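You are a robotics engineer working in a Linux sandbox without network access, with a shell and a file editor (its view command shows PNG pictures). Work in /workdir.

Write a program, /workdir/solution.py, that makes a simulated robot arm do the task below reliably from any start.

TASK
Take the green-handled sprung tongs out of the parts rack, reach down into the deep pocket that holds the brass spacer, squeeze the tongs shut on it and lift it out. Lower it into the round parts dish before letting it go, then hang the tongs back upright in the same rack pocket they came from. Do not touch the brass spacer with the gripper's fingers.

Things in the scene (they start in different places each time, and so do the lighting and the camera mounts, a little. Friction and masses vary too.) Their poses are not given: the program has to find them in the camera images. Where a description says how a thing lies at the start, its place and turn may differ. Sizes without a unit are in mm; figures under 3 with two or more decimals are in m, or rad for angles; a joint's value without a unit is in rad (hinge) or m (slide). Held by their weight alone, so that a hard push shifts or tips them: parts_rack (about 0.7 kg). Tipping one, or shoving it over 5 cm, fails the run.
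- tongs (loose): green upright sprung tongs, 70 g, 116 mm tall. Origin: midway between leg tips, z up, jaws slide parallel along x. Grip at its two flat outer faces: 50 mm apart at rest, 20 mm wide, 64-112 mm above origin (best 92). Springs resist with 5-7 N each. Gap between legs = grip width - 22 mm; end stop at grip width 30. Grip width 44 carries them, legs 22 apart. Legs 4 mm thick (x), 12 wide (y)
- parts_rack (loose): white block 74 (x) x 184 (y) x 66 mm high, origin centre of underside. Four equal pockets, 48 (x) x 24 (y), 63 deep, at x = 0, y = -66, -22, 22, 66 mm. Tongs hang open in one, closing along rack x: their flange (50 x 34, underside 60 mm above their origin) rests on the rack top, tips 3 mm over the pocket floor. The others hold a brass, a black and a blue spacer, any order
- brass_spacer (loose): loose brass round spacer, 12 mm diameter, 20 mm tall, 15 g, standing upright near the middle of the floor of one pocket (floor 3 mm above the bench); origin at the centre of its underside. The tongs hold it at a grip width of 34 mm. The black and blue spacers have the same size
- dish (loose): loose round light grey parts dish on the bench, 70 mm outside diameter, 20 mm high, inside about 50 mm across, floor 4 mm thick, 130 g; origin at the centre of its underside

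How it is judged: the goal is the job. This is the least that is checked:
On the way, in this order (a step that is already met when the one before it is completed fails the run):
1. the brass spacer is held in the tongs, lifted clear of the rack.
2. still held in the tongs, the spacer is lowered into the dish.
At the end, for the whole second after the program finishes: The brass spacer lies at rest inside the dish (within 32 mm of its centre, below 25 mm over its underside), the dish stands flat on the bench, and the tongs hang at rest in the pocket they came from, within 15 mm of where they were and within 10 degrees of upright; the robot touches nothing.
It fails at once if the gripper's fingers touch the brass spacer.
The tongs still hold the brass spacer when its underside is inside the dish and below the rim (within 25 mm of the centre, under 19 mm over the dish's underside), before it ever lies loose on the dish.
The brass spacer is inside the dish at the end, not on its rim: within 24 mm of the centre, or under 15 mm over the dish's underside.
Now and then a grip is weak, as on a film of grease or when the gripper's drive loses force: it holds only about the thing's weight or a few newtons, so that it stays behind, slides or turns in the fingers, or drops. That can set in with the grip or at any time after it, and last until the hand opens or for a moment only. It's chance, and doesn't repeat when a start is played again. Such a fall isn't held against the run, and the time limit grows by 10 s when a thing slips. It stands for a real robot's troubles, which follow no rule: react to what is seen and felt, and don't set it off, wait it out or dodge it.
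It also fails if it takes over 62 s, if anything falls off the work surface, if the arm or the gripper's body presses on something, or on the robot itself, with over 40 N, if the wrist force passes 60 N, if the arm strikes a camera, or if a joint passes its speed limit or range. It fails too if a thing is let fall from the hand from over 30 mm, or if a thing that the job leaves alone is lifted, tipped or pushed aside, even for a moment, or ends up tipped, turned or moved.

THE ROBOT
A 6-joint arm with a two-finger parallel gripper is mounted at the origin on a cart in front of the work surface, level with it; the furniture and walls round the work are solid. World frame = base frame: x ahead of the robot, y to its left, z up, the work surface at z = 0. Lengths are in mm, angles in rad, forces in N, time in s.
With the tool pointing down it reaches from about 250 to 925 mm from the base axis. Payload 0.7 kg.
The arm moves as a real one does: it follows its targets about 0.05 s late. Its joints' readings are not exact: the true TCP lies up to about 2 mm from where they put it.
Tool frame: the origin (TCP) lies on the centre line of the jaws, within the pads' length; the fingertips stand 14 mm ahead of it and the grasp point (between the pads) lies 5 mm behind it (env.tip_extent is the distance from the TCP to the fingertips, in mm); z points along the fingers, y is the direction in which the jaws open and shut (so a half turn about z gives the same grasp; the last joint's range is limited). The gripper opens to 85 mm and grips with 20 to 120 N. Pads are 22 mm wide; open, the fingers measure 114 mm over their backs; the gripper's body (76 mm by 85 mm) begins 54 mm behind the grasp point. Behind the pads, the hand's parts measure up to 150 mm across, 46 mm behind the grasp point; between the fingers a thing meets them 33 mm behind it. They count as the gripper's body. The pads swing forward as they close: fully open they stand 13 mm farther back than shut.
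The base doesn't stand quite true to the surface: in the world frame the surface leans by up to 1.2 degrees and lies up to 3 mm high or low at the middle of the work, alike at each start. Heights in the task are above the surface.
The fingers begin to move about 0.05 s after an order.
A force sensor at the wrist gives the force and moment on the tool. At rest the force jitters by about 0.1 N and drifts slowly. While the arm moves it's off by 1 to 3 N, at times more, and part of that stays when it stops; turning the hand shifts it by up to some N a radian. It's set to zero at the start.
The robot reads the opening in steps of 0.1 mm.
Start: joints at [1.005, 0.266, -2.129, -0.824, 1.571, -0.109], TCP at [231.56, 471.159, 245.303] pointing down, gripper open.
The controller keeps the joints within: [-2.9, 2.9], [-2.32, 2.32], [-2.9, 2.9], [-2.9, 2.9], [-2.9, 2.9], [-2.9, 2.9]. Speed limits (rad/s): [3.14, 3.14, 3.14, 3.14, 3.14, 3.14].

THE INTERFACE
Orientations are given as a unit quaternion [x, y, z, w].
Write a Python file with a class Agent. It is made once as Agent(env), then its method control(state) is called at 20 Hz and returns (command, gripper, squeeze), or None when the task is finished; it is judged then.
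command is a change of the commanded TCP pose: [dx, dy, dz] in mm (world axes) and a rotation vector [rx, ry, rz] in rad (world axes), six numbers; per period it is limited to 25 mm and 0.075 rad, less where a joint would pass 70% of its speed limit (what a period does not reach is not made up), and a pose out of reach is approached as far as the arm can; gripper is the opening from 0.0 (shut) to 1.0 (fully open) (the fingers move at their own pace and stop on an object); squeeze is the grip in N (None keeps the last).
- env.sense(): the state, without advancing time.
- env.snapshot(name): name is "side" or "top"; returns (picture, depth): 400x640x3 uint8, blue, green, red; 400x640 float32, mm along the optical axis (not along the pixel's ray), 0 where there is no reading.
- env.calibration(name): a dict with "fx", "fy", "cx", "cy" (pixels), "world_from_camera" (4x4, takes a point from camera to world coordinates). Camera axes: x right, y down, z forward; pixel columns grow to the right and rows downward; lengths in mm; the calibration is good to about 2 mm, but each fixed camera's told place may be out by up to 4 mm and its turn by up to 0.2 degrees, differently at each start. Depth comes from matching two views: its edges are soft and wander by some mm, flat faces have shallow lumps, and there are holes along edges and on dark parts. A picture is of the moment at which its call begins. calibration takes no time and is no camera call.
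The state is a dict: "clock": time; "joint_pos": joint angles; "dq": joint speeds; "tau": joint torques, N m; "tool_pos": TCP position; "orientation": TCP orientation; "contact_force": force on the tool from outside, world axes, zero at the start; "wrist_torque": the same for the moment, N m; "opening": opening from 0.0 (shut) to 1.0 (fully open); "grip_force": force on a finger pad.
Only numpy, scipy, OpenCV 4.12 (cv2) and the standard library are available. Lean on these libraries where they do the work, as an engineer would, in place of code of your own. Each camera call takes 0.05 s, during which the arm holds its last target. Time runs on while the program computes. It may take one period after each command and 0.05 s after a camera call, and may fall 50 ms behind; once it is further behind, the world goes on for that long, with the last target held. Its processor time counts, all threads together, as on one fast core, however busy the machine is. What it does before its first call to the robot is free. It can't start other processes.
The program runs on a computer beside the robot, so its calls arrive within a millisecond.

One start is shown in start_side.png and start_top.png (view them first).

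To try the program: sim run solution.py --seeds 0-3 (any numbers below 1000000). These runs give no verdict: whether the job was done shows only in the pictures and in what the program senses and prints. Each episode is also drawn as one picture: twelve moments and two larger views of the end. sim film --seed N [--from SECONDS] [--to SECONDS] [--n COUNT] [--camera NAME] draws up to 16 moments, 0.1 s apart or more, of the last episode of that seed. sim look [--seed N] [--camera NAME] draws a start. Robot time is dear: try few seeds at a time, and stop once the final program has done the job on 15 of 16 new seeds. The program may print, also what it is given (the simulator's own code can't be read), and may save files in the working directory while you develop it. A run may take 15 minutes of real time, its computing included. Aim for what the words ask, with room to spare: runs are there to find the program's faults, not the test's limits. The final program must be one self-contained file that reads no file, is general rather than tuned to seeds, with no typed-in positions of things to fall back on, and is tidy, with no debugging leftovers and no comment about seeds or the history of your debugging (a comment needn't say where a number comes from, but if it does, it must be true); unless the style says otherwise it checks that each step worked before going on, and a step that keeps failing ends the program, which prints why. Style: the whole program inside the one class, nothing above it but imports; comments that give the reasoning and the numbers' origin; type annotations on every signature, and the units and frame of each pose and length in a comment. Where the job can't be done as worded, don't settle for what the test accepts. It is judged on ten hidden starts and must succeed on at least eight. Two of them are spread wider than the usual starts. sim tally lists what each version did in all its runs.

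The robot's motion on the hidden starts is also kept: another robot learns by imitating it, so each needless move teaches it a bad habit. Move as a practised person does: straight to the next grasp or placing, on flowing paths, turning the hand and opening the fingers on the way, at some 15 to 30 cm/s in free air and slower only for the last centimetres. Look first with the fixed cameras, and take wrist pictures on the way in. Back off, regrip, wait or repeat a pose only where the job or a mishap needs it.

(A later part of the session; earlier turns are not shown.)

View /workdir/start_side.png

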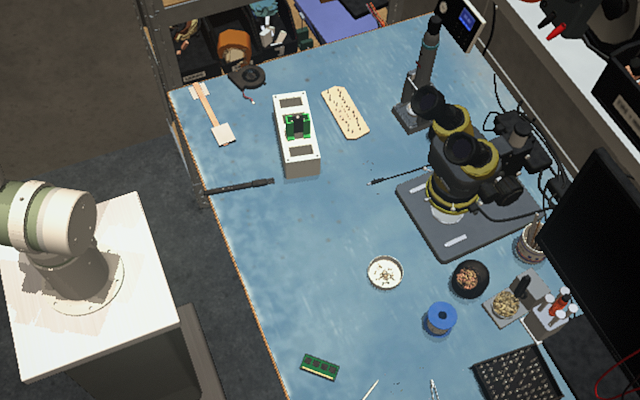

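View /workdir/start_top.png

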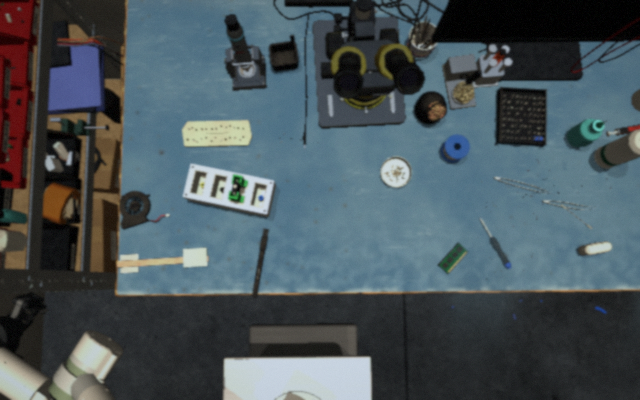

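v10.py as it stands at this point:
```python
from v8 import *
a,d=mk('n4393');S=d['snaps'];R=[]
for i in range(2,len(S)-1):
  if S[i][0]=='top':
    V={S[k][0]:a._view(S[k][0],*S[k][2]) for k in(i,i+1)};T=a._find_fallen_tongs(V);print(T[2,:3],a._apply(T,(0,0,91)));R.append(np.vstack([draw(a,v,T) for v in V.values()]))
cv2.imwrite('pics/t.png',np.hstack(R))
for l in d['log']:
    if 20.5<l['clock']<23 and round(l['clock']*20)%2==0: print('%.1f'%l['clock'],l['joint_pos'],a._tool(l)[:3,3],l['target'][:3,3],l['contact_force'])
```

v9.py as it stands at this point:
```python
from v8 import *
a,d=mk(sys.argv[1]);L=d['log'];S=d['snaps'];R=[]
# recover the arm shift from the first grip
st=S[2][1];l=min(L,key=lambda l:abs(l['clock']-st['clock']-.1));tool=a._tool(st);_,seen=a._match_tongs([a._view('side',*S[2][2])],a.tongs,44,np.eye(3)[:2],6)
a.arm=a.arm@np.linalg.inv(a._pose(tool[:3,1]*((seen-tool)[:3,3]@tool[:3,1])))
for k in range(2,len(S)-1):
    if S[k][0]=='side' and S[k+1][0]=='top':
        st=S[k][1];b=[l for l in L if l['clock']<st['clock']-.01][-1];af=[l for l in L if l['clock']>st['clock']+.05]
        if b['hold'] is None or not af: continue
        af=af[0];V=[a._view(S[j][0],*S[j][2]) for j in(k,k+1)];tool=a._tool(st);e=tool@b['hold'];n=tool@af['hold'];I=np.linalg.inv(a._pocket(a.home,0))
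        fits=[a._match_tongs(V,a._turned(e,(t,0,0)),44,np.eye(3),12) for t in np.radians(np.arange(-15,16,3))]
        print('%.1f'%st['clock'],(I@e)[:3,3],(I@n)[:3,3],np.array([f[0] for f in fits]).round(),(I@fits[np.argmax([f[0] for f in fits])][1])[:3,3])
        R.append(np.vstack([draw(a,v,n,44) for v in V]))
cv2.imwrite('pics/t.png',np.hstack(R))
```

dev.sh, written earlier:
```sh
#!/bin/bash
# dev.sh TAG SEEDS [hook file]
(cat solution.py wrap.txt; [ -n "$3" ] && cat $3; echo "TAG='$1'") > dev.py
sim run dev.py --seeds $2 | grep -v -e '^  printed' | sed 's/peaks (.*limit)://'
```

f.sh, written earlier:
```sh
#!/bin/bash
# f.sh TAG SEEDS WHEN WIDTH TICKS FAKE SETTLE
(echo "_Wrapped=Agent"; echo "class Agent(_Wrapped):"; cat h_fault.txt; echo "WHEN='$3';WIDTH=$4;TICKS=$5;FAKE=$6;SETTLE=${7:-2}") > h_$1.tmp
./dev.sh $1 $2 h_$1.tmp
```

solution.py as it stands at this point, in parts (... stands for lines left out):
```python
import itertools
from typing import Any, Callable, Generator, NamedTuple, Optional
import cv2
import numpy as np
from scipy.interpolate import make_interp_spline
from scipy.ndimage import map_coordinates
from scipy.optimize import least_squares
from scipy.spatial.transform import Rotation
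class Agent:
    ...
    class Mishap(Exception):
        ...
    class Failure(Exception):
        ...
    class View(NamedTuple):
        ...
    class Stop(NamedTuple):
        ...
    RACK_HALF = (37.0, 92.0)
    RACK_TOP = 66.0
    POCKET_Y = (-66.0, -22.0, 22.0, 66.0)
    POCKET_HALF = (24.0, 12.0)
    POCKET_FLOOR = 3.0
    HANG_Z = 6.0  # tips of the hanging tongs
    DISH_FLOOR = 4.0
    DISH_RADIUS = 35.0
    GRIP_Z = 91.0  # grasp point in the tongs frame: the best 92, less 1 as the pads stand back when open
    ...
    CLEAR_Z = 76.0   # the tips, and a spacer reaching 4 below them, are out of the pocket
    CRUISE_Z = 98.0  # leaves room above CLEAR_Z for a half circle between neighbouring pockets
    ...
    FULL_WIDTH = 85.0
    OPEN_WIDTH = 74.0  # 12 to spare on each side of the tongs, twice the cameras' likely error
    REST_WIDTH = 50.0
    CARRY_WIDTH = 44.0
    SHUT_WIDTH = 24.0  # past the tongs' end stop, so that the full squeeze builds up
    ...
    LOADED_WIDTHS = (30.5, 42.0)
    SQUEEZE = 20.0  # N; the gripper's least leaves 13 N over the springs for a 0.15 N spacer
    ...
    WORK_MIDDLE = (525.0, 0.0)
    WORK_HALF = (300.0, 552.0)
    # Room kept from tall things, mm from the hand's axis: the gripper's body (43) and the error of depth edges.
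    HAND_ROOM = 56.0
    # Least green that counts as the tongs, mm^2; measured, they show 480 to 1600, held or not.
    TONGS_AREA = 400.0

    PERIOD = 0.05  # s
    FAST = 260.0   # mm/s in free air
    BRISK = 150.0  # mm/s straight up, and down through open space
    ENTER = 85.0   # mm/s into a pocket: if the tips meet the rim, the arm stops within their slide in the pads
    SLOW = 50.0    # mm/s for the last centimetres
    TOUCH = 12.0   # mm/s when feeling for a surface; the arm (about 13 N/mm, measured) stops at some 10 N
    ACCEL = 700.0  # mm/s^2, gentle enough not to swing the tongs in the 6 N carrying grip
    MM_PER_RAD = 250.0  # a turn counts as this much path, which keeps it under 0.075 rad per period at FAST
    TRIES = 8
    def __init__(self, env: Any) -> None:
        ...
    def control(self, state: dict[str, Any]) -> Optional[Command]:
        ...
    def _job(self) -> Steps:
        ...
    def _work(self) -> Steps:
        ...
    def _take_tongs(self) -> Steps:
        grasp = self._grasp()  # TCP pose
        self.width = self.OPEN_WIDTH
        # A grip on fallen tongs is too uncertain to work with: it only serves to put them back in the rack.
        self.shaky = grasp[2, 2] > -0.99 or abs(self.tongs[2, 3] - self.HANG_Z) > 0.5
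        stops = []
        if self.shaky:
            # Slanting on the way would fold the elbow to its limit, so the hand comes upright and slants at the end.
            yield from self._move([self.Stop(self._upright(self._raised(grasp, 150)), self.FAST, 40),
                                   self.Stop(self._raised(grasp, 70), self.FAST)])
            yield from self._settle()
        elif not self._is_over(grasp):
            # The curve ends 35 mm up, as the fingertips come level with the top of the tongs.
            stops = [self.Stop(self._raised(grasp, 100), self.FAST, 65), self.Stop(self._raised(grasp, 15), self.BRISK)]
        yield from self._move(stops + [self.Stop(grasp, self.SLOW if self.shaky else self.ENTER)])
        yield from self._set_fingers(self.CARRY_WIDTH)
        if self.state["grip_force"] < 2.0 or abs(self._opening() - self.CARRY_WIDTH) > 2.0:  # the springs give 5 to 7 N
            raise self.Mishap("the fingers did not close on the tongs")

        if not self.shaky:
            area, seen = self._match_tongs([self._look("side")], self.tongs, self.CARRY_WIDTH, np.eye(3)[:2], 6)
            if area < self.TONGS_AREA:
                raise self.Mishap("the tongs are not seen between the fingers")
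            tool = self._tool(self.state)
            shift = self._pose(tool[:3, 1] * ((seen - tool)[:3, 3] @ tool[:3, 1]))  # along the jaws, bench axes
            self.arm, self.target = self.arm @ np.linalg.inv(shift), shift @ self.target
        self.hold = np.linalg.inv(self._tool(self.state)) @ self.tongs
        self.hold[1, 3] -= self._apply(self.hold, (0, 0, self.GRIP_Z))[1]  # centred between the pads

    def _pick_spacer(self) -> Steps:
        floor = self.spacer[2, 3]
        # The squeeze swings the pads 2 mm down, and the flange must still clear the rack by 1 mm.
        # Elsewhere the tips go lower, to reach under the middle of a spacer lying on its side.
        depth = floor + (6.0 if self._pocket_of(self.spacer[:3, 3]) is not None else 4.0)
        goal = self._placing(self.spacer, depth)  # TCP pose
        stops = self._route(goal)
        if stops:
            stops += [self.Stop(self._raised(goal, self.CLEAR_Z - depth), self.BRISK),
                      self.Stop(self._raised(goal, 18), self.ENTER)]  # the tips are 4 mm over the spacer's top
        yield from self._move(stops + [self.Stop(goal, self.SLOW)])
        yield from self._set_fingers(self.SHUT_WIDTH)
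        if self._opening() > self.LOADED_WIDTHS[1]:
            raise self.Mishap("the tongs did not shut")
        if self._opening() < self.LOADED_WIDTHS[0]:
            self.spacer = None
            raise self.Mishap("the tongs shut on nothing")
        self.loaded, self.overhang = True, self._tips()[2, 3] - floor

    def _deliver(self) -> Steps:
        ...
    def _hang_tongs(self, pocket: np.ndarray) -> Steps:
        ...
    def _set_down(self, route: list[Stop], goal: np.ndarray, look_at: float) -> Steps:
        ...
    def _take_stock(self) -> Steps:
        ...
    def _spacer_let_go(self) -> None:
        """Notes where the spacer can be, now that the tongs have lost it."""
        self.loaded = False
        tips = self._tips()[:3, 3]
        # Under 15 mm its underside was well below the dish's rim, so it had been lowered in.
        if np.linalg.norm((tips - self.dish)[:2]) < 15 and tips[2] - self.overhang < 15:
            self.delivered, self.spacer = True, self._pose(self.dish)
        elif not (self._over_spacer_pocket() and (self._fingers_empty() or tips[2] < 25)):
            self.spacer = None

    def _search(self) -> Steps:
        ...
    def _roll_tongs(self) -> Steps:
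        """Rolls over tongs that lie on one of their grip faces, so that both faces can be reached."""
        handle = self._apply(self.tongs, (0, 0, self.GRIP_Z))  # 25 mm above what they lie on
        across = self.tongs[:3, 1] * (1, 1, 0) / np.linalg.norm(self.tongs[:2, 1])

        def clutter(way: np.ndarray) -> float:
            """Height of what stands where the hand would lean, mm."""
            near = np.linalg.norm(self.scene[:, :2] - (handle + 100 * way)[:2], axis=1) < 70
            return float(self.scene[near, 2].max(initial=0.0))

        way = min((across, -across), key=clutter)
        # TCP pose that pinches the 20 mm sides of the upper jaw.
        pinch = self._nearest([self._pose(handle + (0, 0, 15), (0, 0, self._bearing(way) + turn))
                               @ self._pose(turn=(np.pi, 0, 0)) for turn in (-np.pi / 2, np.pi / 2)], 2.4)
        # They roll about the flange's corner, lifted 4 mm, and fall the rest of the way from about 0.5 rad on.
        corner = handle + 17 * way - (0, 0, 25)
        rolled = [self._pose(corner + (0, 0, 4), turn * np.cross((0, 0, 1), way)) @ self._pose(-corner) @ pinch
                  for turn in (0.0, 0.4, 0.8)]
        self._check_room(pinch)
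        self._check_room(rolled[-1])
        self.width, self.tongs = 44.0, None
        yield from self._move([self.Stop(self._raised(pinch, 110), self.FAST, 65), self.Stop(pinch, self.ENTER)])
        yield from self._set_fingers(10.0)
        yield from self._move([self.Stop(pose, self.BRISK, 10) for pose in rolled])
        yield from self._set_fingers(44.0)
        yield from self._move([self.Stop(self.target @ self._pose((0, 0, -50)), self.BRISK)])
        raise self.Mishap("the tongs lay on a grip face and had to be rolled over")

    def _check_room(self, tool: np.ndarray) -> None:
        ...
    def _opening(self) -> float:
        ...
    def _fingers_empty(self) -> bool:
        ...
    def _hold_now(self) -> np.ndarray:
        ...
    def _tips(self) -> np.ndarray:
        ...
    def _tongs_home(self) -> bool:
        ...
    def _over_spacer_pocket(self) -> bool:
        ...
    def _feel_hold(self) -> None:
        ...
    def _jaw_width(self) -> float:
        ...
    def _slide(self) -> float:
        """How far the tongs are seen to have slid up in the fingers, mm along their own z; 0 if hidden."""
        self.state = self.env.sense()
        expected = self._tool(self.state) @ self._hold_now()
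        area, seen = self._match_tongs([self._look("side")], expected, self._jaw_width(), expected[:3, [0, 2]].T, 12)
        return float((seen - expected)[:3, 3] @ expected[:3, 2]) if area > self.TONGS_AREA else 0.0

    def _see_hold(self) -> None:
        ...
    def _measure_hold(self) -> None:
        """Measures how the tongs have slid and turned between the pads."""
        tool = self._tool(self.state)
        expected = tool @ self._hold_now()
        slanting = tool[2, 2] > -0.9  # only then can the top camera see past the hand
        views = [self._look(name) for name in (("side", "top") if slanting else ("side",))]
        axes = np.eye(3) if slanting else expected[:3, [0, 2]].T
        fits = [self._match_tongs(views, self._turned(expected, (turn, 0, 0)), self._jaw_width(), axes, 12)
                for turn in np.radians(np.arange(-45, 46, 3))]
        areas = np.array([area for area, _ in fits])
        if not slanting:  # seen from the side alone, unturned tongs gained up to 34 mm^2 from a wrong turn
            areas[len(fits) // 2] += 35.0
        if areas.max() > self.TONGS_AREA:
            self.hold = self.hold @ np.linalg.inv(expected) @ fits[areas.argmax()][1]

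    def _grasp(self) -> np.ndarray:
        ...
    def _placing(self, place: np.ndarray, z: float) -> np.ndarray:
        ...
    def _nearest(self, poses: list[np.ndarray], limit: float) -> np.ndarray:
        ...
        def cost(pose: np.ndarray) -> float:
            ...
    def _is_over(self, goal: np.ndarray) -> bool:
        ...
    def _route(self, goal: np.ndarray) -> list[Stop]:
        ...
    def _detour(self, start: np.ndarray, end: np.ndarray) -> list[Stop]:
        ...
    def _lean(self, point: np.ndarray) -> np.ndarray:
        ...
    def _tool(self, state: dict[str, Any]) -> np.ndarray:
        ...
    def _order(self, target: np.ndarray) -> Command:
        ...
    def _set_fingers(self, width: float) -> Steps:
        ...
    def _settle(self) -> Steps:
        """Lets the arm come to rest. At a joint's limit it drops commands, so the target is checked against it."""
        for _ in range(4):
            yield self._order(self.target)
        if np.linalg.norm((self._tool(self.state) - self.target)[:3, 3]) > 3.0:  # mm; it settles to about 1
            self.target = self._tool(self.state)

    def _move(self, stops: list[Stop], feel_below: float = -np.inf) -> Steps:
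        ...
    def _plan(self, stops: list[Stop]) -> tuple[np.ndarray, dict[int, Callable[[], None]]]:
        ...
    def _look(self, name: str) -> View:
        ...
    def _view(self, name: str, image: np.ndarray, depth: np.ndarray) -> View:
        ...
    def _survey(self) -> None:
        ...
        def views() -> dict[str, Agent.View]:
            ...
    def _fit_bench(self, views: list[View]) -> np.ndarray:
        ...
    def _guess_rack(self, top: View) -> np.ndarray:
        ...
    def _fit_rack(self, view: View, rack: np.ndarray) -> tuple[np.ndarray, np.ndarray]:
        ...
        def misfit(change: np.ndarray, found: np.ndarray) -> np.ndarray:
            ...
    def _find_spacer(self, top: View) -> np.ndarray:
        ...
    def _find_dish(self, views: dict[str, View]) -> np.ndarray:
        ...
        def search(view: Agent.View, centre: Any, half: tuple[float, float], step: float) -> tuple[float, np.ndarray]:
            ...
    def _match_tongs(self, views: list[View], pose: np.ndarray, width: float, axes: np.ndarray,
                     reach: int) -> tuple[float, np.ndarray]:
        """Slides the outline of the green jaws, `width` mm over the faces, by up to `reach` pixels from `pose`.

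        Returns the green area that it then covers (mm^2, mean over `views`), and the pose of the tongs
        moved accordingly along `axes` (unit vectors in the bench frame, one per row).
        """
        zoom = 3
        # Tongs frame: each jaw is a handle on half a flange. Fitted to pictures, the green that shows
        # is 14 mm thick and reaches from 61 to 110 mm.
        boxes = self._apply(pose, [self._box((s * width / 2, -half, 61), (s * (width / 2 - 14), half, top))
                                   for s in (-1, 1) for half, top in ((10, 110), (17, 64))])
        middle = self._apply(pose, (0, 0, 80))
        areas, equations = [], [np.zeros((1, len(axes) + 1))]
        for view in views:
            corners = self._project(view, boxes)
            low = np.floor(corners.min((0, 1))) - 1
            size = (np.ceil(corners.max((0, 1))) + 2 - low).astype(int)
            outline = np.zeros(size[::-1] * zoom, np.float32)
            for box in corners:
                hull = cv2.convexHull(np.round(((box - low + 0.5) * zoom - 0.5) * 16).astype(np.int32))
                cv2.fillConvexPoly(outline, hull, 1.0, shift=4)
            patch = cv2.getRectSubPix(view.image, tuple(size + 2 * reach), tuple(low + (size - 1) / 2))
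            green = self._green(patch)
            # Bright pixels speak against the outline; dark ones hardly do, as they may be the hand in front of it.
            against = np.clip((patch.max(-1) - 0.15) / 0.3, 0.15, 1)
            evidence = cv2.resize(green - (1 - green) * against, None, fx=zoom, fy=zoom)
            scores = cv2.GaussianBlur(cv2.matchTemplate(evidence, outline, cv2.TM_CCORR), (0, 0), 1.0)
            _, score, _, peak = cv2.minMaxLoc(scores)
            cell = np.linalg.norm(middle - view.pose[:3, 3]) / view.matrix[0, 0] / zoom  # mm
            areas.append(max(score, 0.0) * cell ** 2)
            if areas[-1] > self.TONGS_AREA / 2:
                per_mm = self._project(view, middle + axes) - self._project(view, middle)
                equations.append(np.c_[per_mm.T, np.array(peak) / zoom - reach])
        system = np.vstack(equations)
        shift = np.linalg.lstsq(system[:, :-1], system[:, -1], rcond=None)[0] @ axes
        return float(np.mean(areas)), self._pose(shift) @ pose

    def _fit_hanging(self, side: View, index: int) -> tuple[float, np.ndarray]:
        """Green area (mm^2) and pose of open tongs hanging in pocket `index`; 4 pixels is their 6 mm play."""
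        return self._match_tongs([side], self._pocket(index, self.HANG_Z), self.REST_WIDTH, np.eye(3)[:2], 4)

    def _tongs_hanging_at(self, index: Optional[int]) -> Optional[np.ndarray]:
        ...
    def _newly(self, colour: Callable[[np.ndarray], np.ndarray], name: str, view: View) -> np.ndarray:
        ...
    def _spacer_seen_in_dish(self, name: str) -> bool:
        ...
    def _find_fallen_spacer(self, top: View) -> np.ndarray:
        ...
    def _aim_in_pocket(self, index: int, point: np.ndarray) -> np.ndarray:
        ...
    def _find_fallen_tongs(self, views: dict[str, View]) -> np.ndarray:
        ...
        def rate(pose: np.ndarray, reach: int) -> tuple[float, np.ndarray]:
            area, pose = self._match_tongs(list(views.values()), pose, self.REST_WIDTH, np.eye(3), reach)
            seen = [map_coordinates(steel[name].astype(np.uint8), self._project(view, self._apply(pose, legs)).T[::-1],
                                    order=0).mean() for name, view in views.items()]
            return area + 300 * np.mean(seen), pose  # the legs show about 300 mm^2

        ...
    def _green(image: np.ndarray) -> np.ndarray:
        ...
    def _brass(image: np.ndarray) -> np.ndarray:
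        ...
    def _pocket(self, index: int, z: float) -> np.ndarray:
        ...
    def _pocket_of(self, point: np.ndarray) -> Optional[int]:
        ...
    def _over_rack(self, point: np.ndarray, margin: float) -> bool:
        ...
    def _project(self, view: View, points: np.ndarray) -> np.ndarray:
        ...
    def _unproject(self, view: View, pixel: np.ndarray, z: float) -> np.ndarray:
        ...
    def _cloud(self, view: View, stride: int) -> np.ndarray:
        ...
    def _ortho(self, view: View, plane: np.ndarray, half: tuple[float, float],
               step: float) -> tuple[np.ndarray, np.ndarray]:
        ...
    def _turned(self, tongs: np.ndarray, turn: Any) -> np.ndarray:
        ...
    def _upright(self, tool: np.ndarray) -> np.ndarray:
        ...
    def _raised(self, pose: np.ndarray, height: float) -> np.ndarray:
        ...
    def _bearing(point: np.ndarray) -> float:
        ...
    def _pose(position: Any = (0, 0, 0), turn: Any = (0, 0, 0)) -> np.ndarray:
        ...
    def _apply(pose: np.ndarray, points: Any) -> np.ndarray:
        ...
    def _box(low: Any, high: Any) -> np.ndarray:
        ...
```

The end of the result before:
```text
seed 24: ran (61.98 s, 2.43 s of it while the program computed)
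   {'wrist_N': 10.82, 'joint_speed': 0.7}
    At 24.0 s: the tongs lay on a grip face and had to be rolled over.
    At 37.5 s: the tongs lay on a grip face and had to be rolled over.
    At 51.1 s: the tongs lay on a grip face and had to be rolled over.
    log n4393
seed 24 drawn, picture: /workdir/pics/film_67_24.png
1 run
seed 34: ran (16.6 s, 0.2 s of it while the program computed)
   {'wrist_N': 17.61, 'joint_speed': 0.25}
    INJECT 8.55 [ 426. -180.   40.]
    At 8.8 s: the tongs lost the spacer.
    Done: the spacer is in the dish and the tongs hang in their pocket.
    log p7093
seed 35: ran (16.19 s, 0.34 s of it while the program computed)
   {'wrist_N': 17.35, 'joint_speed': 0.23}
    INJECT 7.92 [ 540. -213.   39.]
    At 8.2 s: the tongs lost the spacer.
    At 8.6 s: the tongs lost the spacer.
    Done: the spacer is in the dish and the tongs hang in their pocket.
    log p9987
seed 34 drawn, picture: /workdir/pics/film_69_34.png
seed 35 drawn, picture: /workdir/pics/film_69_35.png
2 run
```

```bash
cd /workdir; sim film --seed 24 --from 22 --to 24.3 --n 12; sim film --seed 34 --from 8.4 --to 12.5 --n 12;  sed -i 's/20.5<l/21.8<l/;s/<23 and/<24.2 and/;s/l\[.contact_force.\])/l["contact_force"],round(l["opening"]*85),round(l["grip_force"]))/' v10.py; python3 v10.py
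```

View /workdir/pics/part_2_24.png

View /workdir/pics/part_3_34.png

```text
picture: /workdir/pics/part_2_24.png
picture: /workdir/pics/part_3_34.png
[ 1.   -0.03  0.  ] [ 457.09 -173.72   28.17]
[ 1.   -0.03 -0.  ] [ 457.89 -174.48   28.1 ]
[ 1.   -0.03 -0.  ] [ 458.57 -175.56   27.9 ]
[ 1.   -0.03  0.  ] [ 459.73 -177.27   28.87]
21.8 [-0.48  0.75 -2.38 -1.56  1.59  0.13] [ 460.15 -173.16   46.29] [ 455.21 -176.39   47.84] [ 1.07  1.96 -0.88] 19 25
21.9 [-0.49  0.75 -2.38 -1.57  1.61  0.12] [ 459.52 -173.77   46.74] [ 454.5  -177.4    48.09] [ 0.48  0.52 -1.6 ] 19 25
21.9 [-0.51  0.75 -2.38 -1.57  1.64  0.11] [ 459.02 -174.99   47.6 ] [ 453.79 -178.41   48.35] [ 0.    1.18 -0.48] 19 25
22.0 [-0.52  0.75 -2.39 -1.58  1.66  0.09] [ 458.44 -176.43   48.57] [ 453.08 -179.42   48.6 ] [ 0.6   0.38 -0.18] 19 25
22.0 [-0.54  0.75 -2.39 -1.59  1.69  0.08] [ 457.87 -177.88   49.61] [ 452.38 -180.42   48.85] [ 0.3   0.87 -0.15] 19 25
22.1 [-0.55  0.75 -2.4  -1.59  1.72  0.06] [ 457.36 -179.21   50.53] [ 451.67 -181.43   49.1 ] [ 1.22 -0.62 -0.81] 19 25
22.1 [-0.57  0.75 -2.4  -1.6   1.75  0.05] [ 456.72 -180.38   51.04] [ 450.96 -182.44   49.35] [ 0.51 -0.38 -0.51] 19 25
22.2 [-0.58  0.75 -2.4  -1.6   1.78  0.03] [ 456.01 -181.45   51.37] [ 450.25 -183.45   49.61] [ 0.53  1.23 -0.39] 19 25
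22.2 [-0.6   0.76 -2.41 -1.6   1.81  0.02] [ 455.26 -182.45   51.62] [ 449.54 -184.45   49.86] [ 0.24  0.92 -0.57] 19 25
22.3 [-0.61  0.76 -2.41 -1.61  1.84  0.  ] [ 454.52 -183.48   51.84] [ 448.83 -185.46   50.11] [ 0.56  0.59 -0.83] 19 25
22.3 [-0.62  0.76 -2.41 -1.61  1.87 -0.01] [ 453.83 -184.54   52.1 ] [ 448.13 -186.47   50.36] [0.4  0.64 0.17] 19 25
22.4 [-0.64  0.76 -2.41 -1.61  1.9  -0.03] [ 453.25 -185.7    52.5 ] [ 447.42 -187.48   50.47] [ 0.07  0.52 -0.56] 19 25
22.4 [-0.65  0.76 -2.41 -1.61  1.93 -0.04] [ 452.88 -186.99   53.1 ] [ 446.71 -188.48   50.39] [ 0.23  1.2  -1.69] 19 25
22.5 [-0.67  0.77 -2.42 -1.6   1.96 -0.06] [ 452.44 -188.24   53.52] [ 446.   -189.49   50.16] [ 1.3   0.55 -1.08] 19 25
22.5 [-0.68  0.77 -2.42 -1.6   1.98 -0.07] [ 451.74 -189.28   53.48] [ 445.29 -190.5    49.91] [ 0.56  0.33 -1.08] 19 25
22.6 [-0.7   0.77 -2.42 -1.6   2.01 -0.09] [ 450.99 -190.32   53.23] [ 444.58 -191.51   49.67] [ 0.44  0.53 -1.54] 19 25
22.6 [-0.71  0.78 -2.42 -1.59  2.04 -0.11] [ 450.21 -191.3    52.87] [ 443.88 -192.52   49.42] [ 1.35  1.21 -0.36] 19 25
22.7 [-0.72  0.78 -2.42 -1.58  2.07 -0.13] [ 449.4  -192.28   52.54] [ 443.17 -193.52   49.17] [ 0.68  0.66 -0.42] 19 25
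22.7 [-0.74  0.79 -2.42 -1.57  2.1  -0.14] [ 448.46 -193.12   52.18] [ 442.46 -194.53   48.92] [ 1.22  1.05 -0.96] 19 25
22.8 [-0.75  0.79 -2.42 -1.56  2.12 -0.16] [ 447.39 -193.81   51.75] [ 441.75 -195.54   48.68] [ 0.87  1.   -0.9 ] 19 25
22.8 [-0.76  0.79 -2.42 -1.55  2.15 -0.18] [ 446.17 -194.37   51.33] [ 441.04 -196.55   48.43] [-0.18  0.49 -1.5 ] 19 25
22.9 [-0.77  0.8  -2.42 -1.54  2.18 -0.2 ] [ 444.84 -194.76   50.86] [ 440.33 -197.56   48.18] [ 0.35 -0.2   0.16] 19 25
22.9 [-0.79  0.8  -2.42 -1.52  2.21 -0.22] [ 443.42 -195.06   50.34] [ 439.62 -198.56   47.93] [ 0.38 -0.52 -0.48] 19 25
23.0 [-0.8   0.8  -2.42 -1.5   2.23 -0.24] [ 442.39 -195.7    49.94] [ 438.93 -199.56   47.69] [0.5  0.65 0.33] 19 25
23.0 [-0.81  0.8  -2.41 -1.49  2.26 -0.26] [ 441.69 -196.73   49.69] [ 438.36 -200.37   47.49] [0.4  1.24 0.18] 19 25
23.1 [-0.82  0.81 -2.41 -1.47  2.28 -0.28] [ 440.98 -197.79   49.38] [ 437.95 -200.95   47.35] [ 0.47  0.52 -1.03] 19 25
23.1 [-0.83  0.81 -2.41 -1.45  2.3  -0.3 ] [ 440.31 -198.8    49.07] [ 437.71 -201.29   47.27] [ 0.94  0.23 -0.01] 19 25
23.2 [-0.84  0.81 -2.4  -1.44  2.32 -0.31] [ 439.86 -199.6    48.86] [ 437.62 -201.41   47.24] [ 0.08  0.6  -0.69] 19 25
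23.2 [-0.84  0.81 -2.4  -1.43  2.33 -0.32] [ 439.85 -200.16   48.66] [ 437.62 -201.41   47.24] [ 0.5   0.49 -0.3 ] 19 25
23.3 [-0.84  0.81 -2.4  -1.42  2.33 -0.32] [ 440.13 -200.47   48.43] [ 437.62 -201.41   47.24] [ 0.63 -0.13 -0.43] 19 25
23.3 [-0.84  0.81 -2.4  -1.42  2.33 -0.32] [ 440.46 -200.65   48.24] [ 437.62 -201.41   47.24] [0.21 0.1  0.34] 25 0
23.4 [-0.84  0.81 -2.4  -1.42  2.33 -0.32] [ 440.68 -200.81   48.04] [ 437.62 -201.41   47.24] [0.21 0.25 0.31] 33 0
23.4 [-0.84  0.81 -2.4  -1.42  2.33 -0.32] [ 440.79 -200.88   47.78] [ 437.62 -201.41   47.24] [0.19 0.27 0.26] 40 0
23.5 [-0.84  0.82 -2.4  -1.42  2.33 -0.32] [ 440.87 -200.96   47.55] [ 437.26 -201.93   47.85] [0.09 0.32 0.08] 44 0
23.5 [-0.84  0.82 -2.4  -1.42  2.33 -0.32] [ 440.85 -200.94   47.35] [ 436.19 -203.45   49.66] [0.14 0.46 0.42] 44 0
23.6 [-0.84  0.82 -2.4  -1.42  2.33 -0.32] [ 440.41 -200.55   46.78] [ 434.4  -205.99   52.68] [ 0.73  0.6  -0.49] 44 0
23.6 [-0.85  0.81 -2.4  -1.4   2.33 -0.33] [ 438.99 -200.64   46.76] [ 431.9  -209.56   56.91] [ 0.8  -0.02 -0.63] 44 0
23.7 [-0.85  0.8  -2.39 -1.38  2.33 -0.34] [ 437.07 -202.38   48.87] [ 428.85 -213.89   62.05] [ 1.89 -0.01 -0.9 ] 44 0
23.7 [-0.86  0.78 -2.39 -1.36  2.33 -0.35] [ 434.54 -205.68   52.7 ] [ 425.77 -218.27   67.26] [ 1.3   1.8  -0.86] 44 0
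23.8 [-0.87  0.76 -2.39 -1.32  2.33 -0.36] [ 431.66 -210.04   57.87] [ 422.72 -222.61   72.4 ] [ 0.07  0.92 -0.17] 44 0
23.8 [-0.88  0.74 -2.39 -1.29  2.32 -0.38] [ 428.78 -214.86   63.59] [ 420.22 -226.17   76.63] [ 0.65  1.2  -0.21] 44 0
23.9 [-0.89  0.72 -2.38 -1.25  2.32 -0.39] [ 426.01 -219.55   69.17] [ 418.43 -228.72   79.65] [ 0.98 -0.46  0.51] 44 0
23.9 [-0.9   0.7  -2.38 -1.23  2.32 -0.4 ] [ 423.75 -223.62   74.04] [ 417.36 -230.24   81.46] [1.31 0.22 1.33] 44 0
24.0 [-0.91  0.69 -2.38 -1.21  2.32 -0.41] [ 422.16 -226.64   77.59] [ 417.   -230.75   82.07] [ 0.11 -0.18  1.02] 44 0
24.0 [-0.91  0.68 -2.38 -1.2   2.32 -0.41] [ 421.17 -228.41   79.69] [ 417.   -230.75   82.07] [0.15 0.13 0.12] 44 0
24.1 [-0.91  0.68 -2.37 -1.19  2.32 -0.41] [ 420.77 -229.12   80.5 ] [ 417.   -230.75   82.07] [-0.09  0.44  0.42] 44 0
24.1 [-0.91  0.68 -2.37 -1.19  2.32 -0.41] [ 420.67 -229.13   80.48] [ 417.   -230.75   82.07] [ 0.03  0.41 -0.22] 44 0
24.2 [-0.91  0.68 -2.37 -1.19  2.32 -0.41] [ 420.61 -229.14   80.44] [ 417.   -230.75   82.07] [ 0.29  0.47 -0.06] 44 0
```

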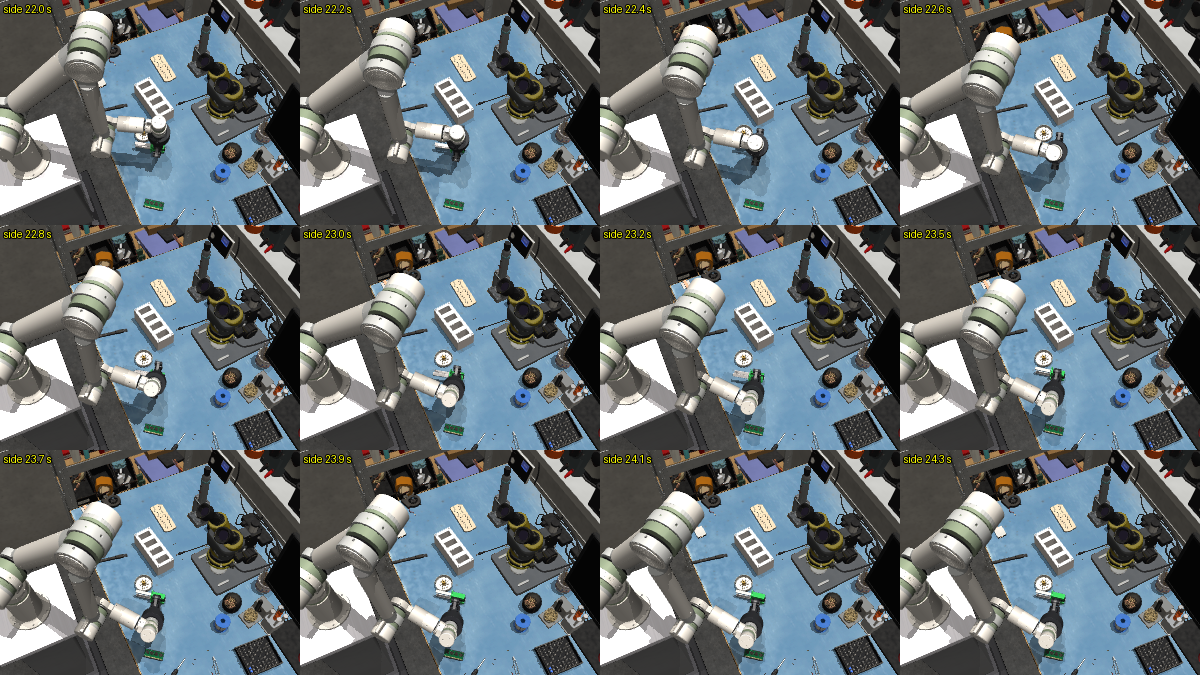

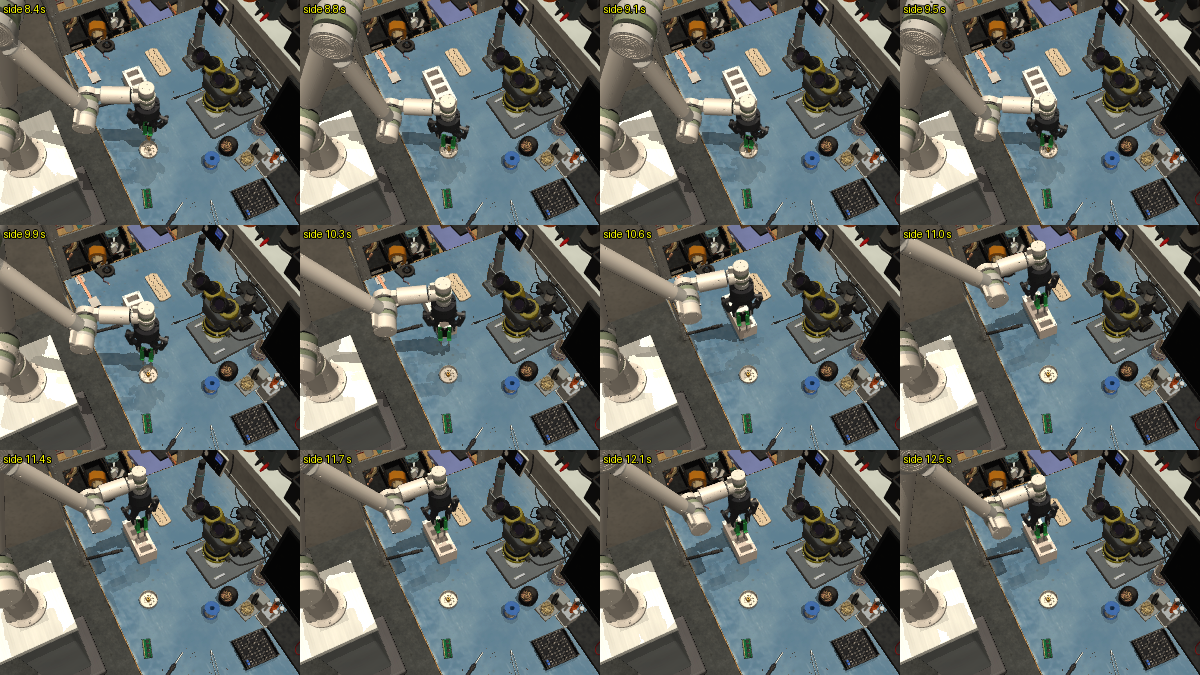

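```bash
cd /workdir; python3 - <<'E'
s=open('solution.py').read()
def rep(a,b):
    global s
    assert s.count(a)==1,a
    s=s.replace(a,b)
rep("handle + (0, 0, 15)","handle + (0, 0, 23)")
rep('''        # They roll about the flange's corner, lifted 4 mm, and fall the rest of the way from about 0.5 rad on.''','''        # They roll about the flange's corner, well past the 0.6 rad at which they balance, and fall the rest.''')
rep("corner + (0, 0, 4), turn","corner + (0, 0, 1), turn");rep("(0.0, 0.4, 0.8)","(0.0, 0.5, 1.0)")
open('solution.py','w').write(s)
E
echo "TMAX=45" > x.txt; cat h_edge.txt x.txt > h2.txt; ./dev.sh n 24 h2.txt
```

```text
seed 24: ran (46.41 s, 1.46 s of it while the program computed)
   {'wrist_N': 10.8, 'joint_speed': 0.7}
    At 24.5 s: the tongs lay on a grip face and had to be rolled over.
    At 42.8 s: met something on the way down.
    log n4393
seed 24 drawn, picture: /workdir/pics/film_70_24.png
1 run
```

```bash
cd /workdir; python3 v9.py n4393
```

View /workdir/pics/t.png

View /workdir/pics/film_70_24.png

```text
7.8 [-102.24 -161.11   37.77] [-102.24 -161.11   37.77] [225. 226. 232. 237. 246. 251. 253. 250. 249. 248. 245.] [ -99.18 -157.2    38.15]
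41.7 [-0.69 -0.74 80.53] [ 2.36  4.24 73.38] [503. 552. 598. 647. 698. 723. 746. 762. 763. 757. 738.] [ 2.06  8.23 75.04]
43.1 [ 1.46  0.68 58.32] [-0.36  7.13 64.78] [723. 773. 819. 860. 898. 923. 932. 934. 925. 901. 864.] [-0.36  7.13 64.78]
```

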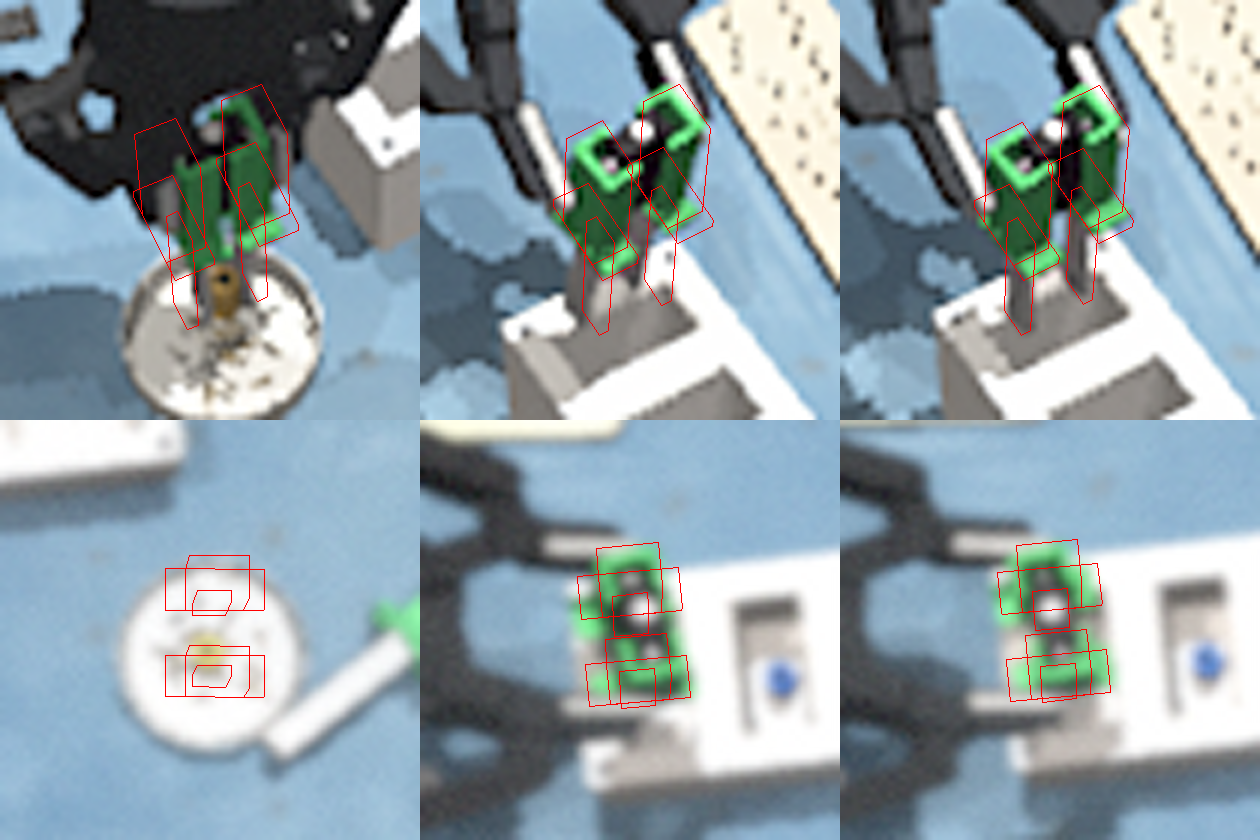

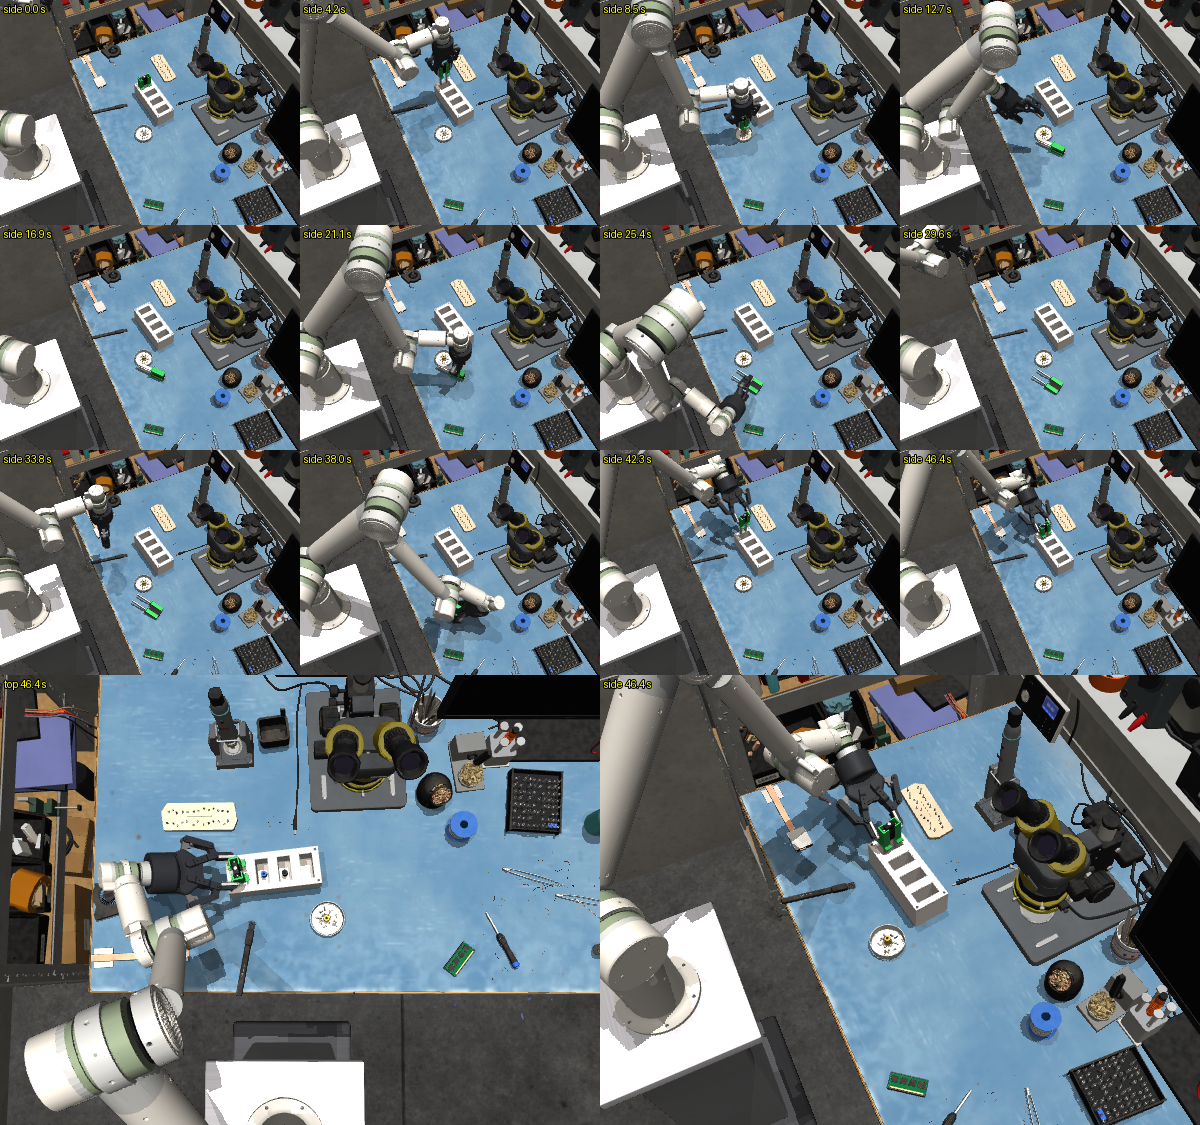

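```bash
cd /workdir; python3 - <<'E'
s=open('solution.py').read()
def rep(a,b,n=1):
    global s
    assert s.count(a)==n,a
    s=s.replace(a,b)
def cut(a,b,new):
    global s
    i=s.index(a);j=s.index(b,i);s=s[:i]+new+s[j:]
cut("        if np.linalg.norm((self._tool(self.state) - self.target)[:3, 3]) > 3.0","    def _move",'''        error = np.linalg.inv(self.target) @ self._tool(self.state)  # tool frame; it settles to about 1 mm
        if np.linalg.norm(error[:3, 3]) > 3.0 or Rotation.from_matrix(error[:3, :3]).magnitude() > 0.02:
            self.target = self._tool(self.state)

''')
cut("        if not self.shaky:\n            area, seen","    def _pick_spacer",'''        if not self.shaky:
            self._align_arm()
        # The pads square the tongs up and centre them, wherever they were thought to be.
        hold = np.linalg.inv(self._tool(self.state)) @ self.tongs
        self.hold = self._turned(hold, np.cross((1, 0, 0), hold[1, :3] * np.sign(hold[1, 0])))
        self.hold[1, 3] = 0.0

    def _align_arm(self) -> None:
        """Shifts the arm's frame along the jaws to where the just-gripped tongs show the hand to be."""
        area, seen = self._match_tongs([self._look("side")], self.tongs, self.CARRY_WIDTH, self.LEVEL, 6)
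        if area > self.TONGS_AREA:  # otherwise a finger hides them, and the cameras' mean has to do
            tool = self._tool(self.state)
            shift = self._pose(tool[:3, 1] * ((seen - tool)[:3, 3] @ tool[:3, 1]))
            self.arm, self.target = self.arm @ np.linalg.inv(shift), shift @ self.target

''')
rep("    PERIOD = 0.05",'''    # Ways in which tongs may be off where they are expected, one per row, each as long as the likely error in mm.
    LEVEL = np.array([(10.0, 0, 0), (0, 10.0, 0)])  # resting on the rack; bench axes
    ANYWAY = 15.0 * np.eye(3)  # bench axes
    SLID = np.array([(2.0, 0, 0), (0, 0, 20.0)])  # between the pads; tongs axes

    PERIOD = 0.05''')
rep("np.eye(3)[:2], 4)","self.LEVEL, 4)")
rep('''        area, seen = self._match_tongs([self._look("side")], expected, self._jaw_width(), expected[:3, [0, 2]].T, 12)''',
'''        axes = self.SLID @ expected[:3, :3].T
        area, seen = self._match_tongs([self._look("side")], expected, self._jaw_width(), axes, 12)''')
rep("axes = np.eye(3) if slanting else expected[:3, [0, 2]].T","axes = self.ANYWAY if slanting else self.SLID @ expected[:3, :3].T")
rep("self.REST_WIDTH, np.eye(3), reach)","self.REST_WIDTH, self.ANYWAY, reach)")
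rep("(unit vectors in the bench frame, one per row)","(bench axes, mm, in the form of LEVEL)")
rep("        areas, equations = [], [np.zeros((1, len(axes) + 1))]\n","        # Being off by a whole axis weighs as much as a misfit of 0.3 pixels, which settles what a view cannot tell.\n        areas, equations = [], [0.3 * np.eye(len(axes), len(axes) + 1)]\n")
rep("per_mm","per_axis",2)
rep("        # Under 15 mm its underside was well below the dish's rim, so it had been lowered in.","        # The loss is felt about 10 mm late; with its underside now under 8 mm, it had been lowered past the rim.")
rep("self.overhang < 15","self.overhang < 8")
open('solution.py','w').write(s)
E
cat > h_yaw.txt <<'E'
    def _pick_spacer(s):
        p=s._pocket(s.home,0)
        yield from s._move([s.Stop(s._raised(s.target,75),150)])
        for yaw in (-.9,-.6,-.3,0,.3,.5,.7,.85,1.0,1.2):
            yield from s._move([s.Stop(s._pose((*p[:2,3],81),(0,0,yaw))@np.linalg.inv(s._hold_now()) if s._tips()[0,0]>0 else None,250)])
            yield from s._settle()
            e=s._tool(s.state)@s._hold_now();V=s._look('side');I=np.linalg.inv(e)
            a,b=s._match_tongs([V],e,44,s.LEVEL,6);c,d=s._match_tongs([V],e,44,s.SLID@e[:3,:3].T,12)
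            print(yaw,round(a),(I@b)[:3,3].round(1),(I@d)[:3,3].round(1),s.state['joint_pos'][5].round(2))
        raise s.Failure('test')
E
./dev.sh q 1-2 h_yaw.txt
```

```text
seed 1: ran (15.63 s, 0.28 s of it while the program computed)
   {'wrist_N': 10.55, 'joint_speed': 0.31}
    -0.9 1122 [-1.4 -1.6 -0. ] [-2.  -0.  -2.2] -0.7
    -0.6 1378 [-1.2 -1.   0. ] [-1.2  0.  -1.3] -1.0
    -0.3 1351 [ 0.5 -0.9  0. ] [ 0.6  0.  -1.2] -1.3
    0 1132 [ 0.2 -1.   0. ] [ 0.7  0.  -1.5] -1.6
    0.3 911 [ 0.5 -0.5  0. ] [ 0.8  0.  -0.7] -1.9
    0.5 809 [-0.3 -1.   0. ] [ 0.9  0.  -2.1] -2.1
    0.7 521 [-0.5 -0.9  0. ] [ 1.1  0.  -2.4] -2.3
    0.85 236 [-0.6 -0.9  0. ] [ 1.1 -0.  -2.4] -2.45
    1.0 0 [ 0. -0.  0.] [ 0. -0.  0.] -2.6
    1.2 0 [ 0. -0.  0.] [ 0. -0.  0.] -2.8
    Giving up: test.
    log q5745
seed 2: ran (14.85 s, 0.15 s of it while the program computed)
   {'wrist_N': 13.97, 'joint_speed': 0.31}
    -0.9 1165 [-1.8 -0.9 -0. ] [-2.1 -0.  -1.1] -0.63
    -0.6 1332 [-2.  -0.3  0. ] [-1.9  0.  -0.3] -0.93
    -0.3 1373 [-0.7  0.1  0. ] [-0.6 -0.   0.1] -1.23
    0 1229 [ 0.  0. -0.] [ 0.  0. -0.] -1.53
    0.3 1019 [ 0.6  0.6 -0. ] [ 0.1 -0.   1. ] -1.83
    0.5 1024 [ 0.7  0.5 -0. ] [ 0.1 -0.   1. ] -2.03
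    0.7 833 [ 0.8  0.4 -0. ] [0.1 0.  1. ] -2.23
    0.85 596 [-0.2  0.6 -0. ] [-1.1 -0.   1.4] -2.38
    1.0 290 [-0.1  0.7 -0. ] [-1.   0.   1.3] -2.53
    1.2 156 [0. 0. 0.] [0. 0. 0.] -2.73
    Giving up: test.
    log q0383
seed 1 drawn, picture: /workdir/pics/film_72_1.png
seed 2 drawn, picture: /workdir/pics/film_72_2.png
2 run
```

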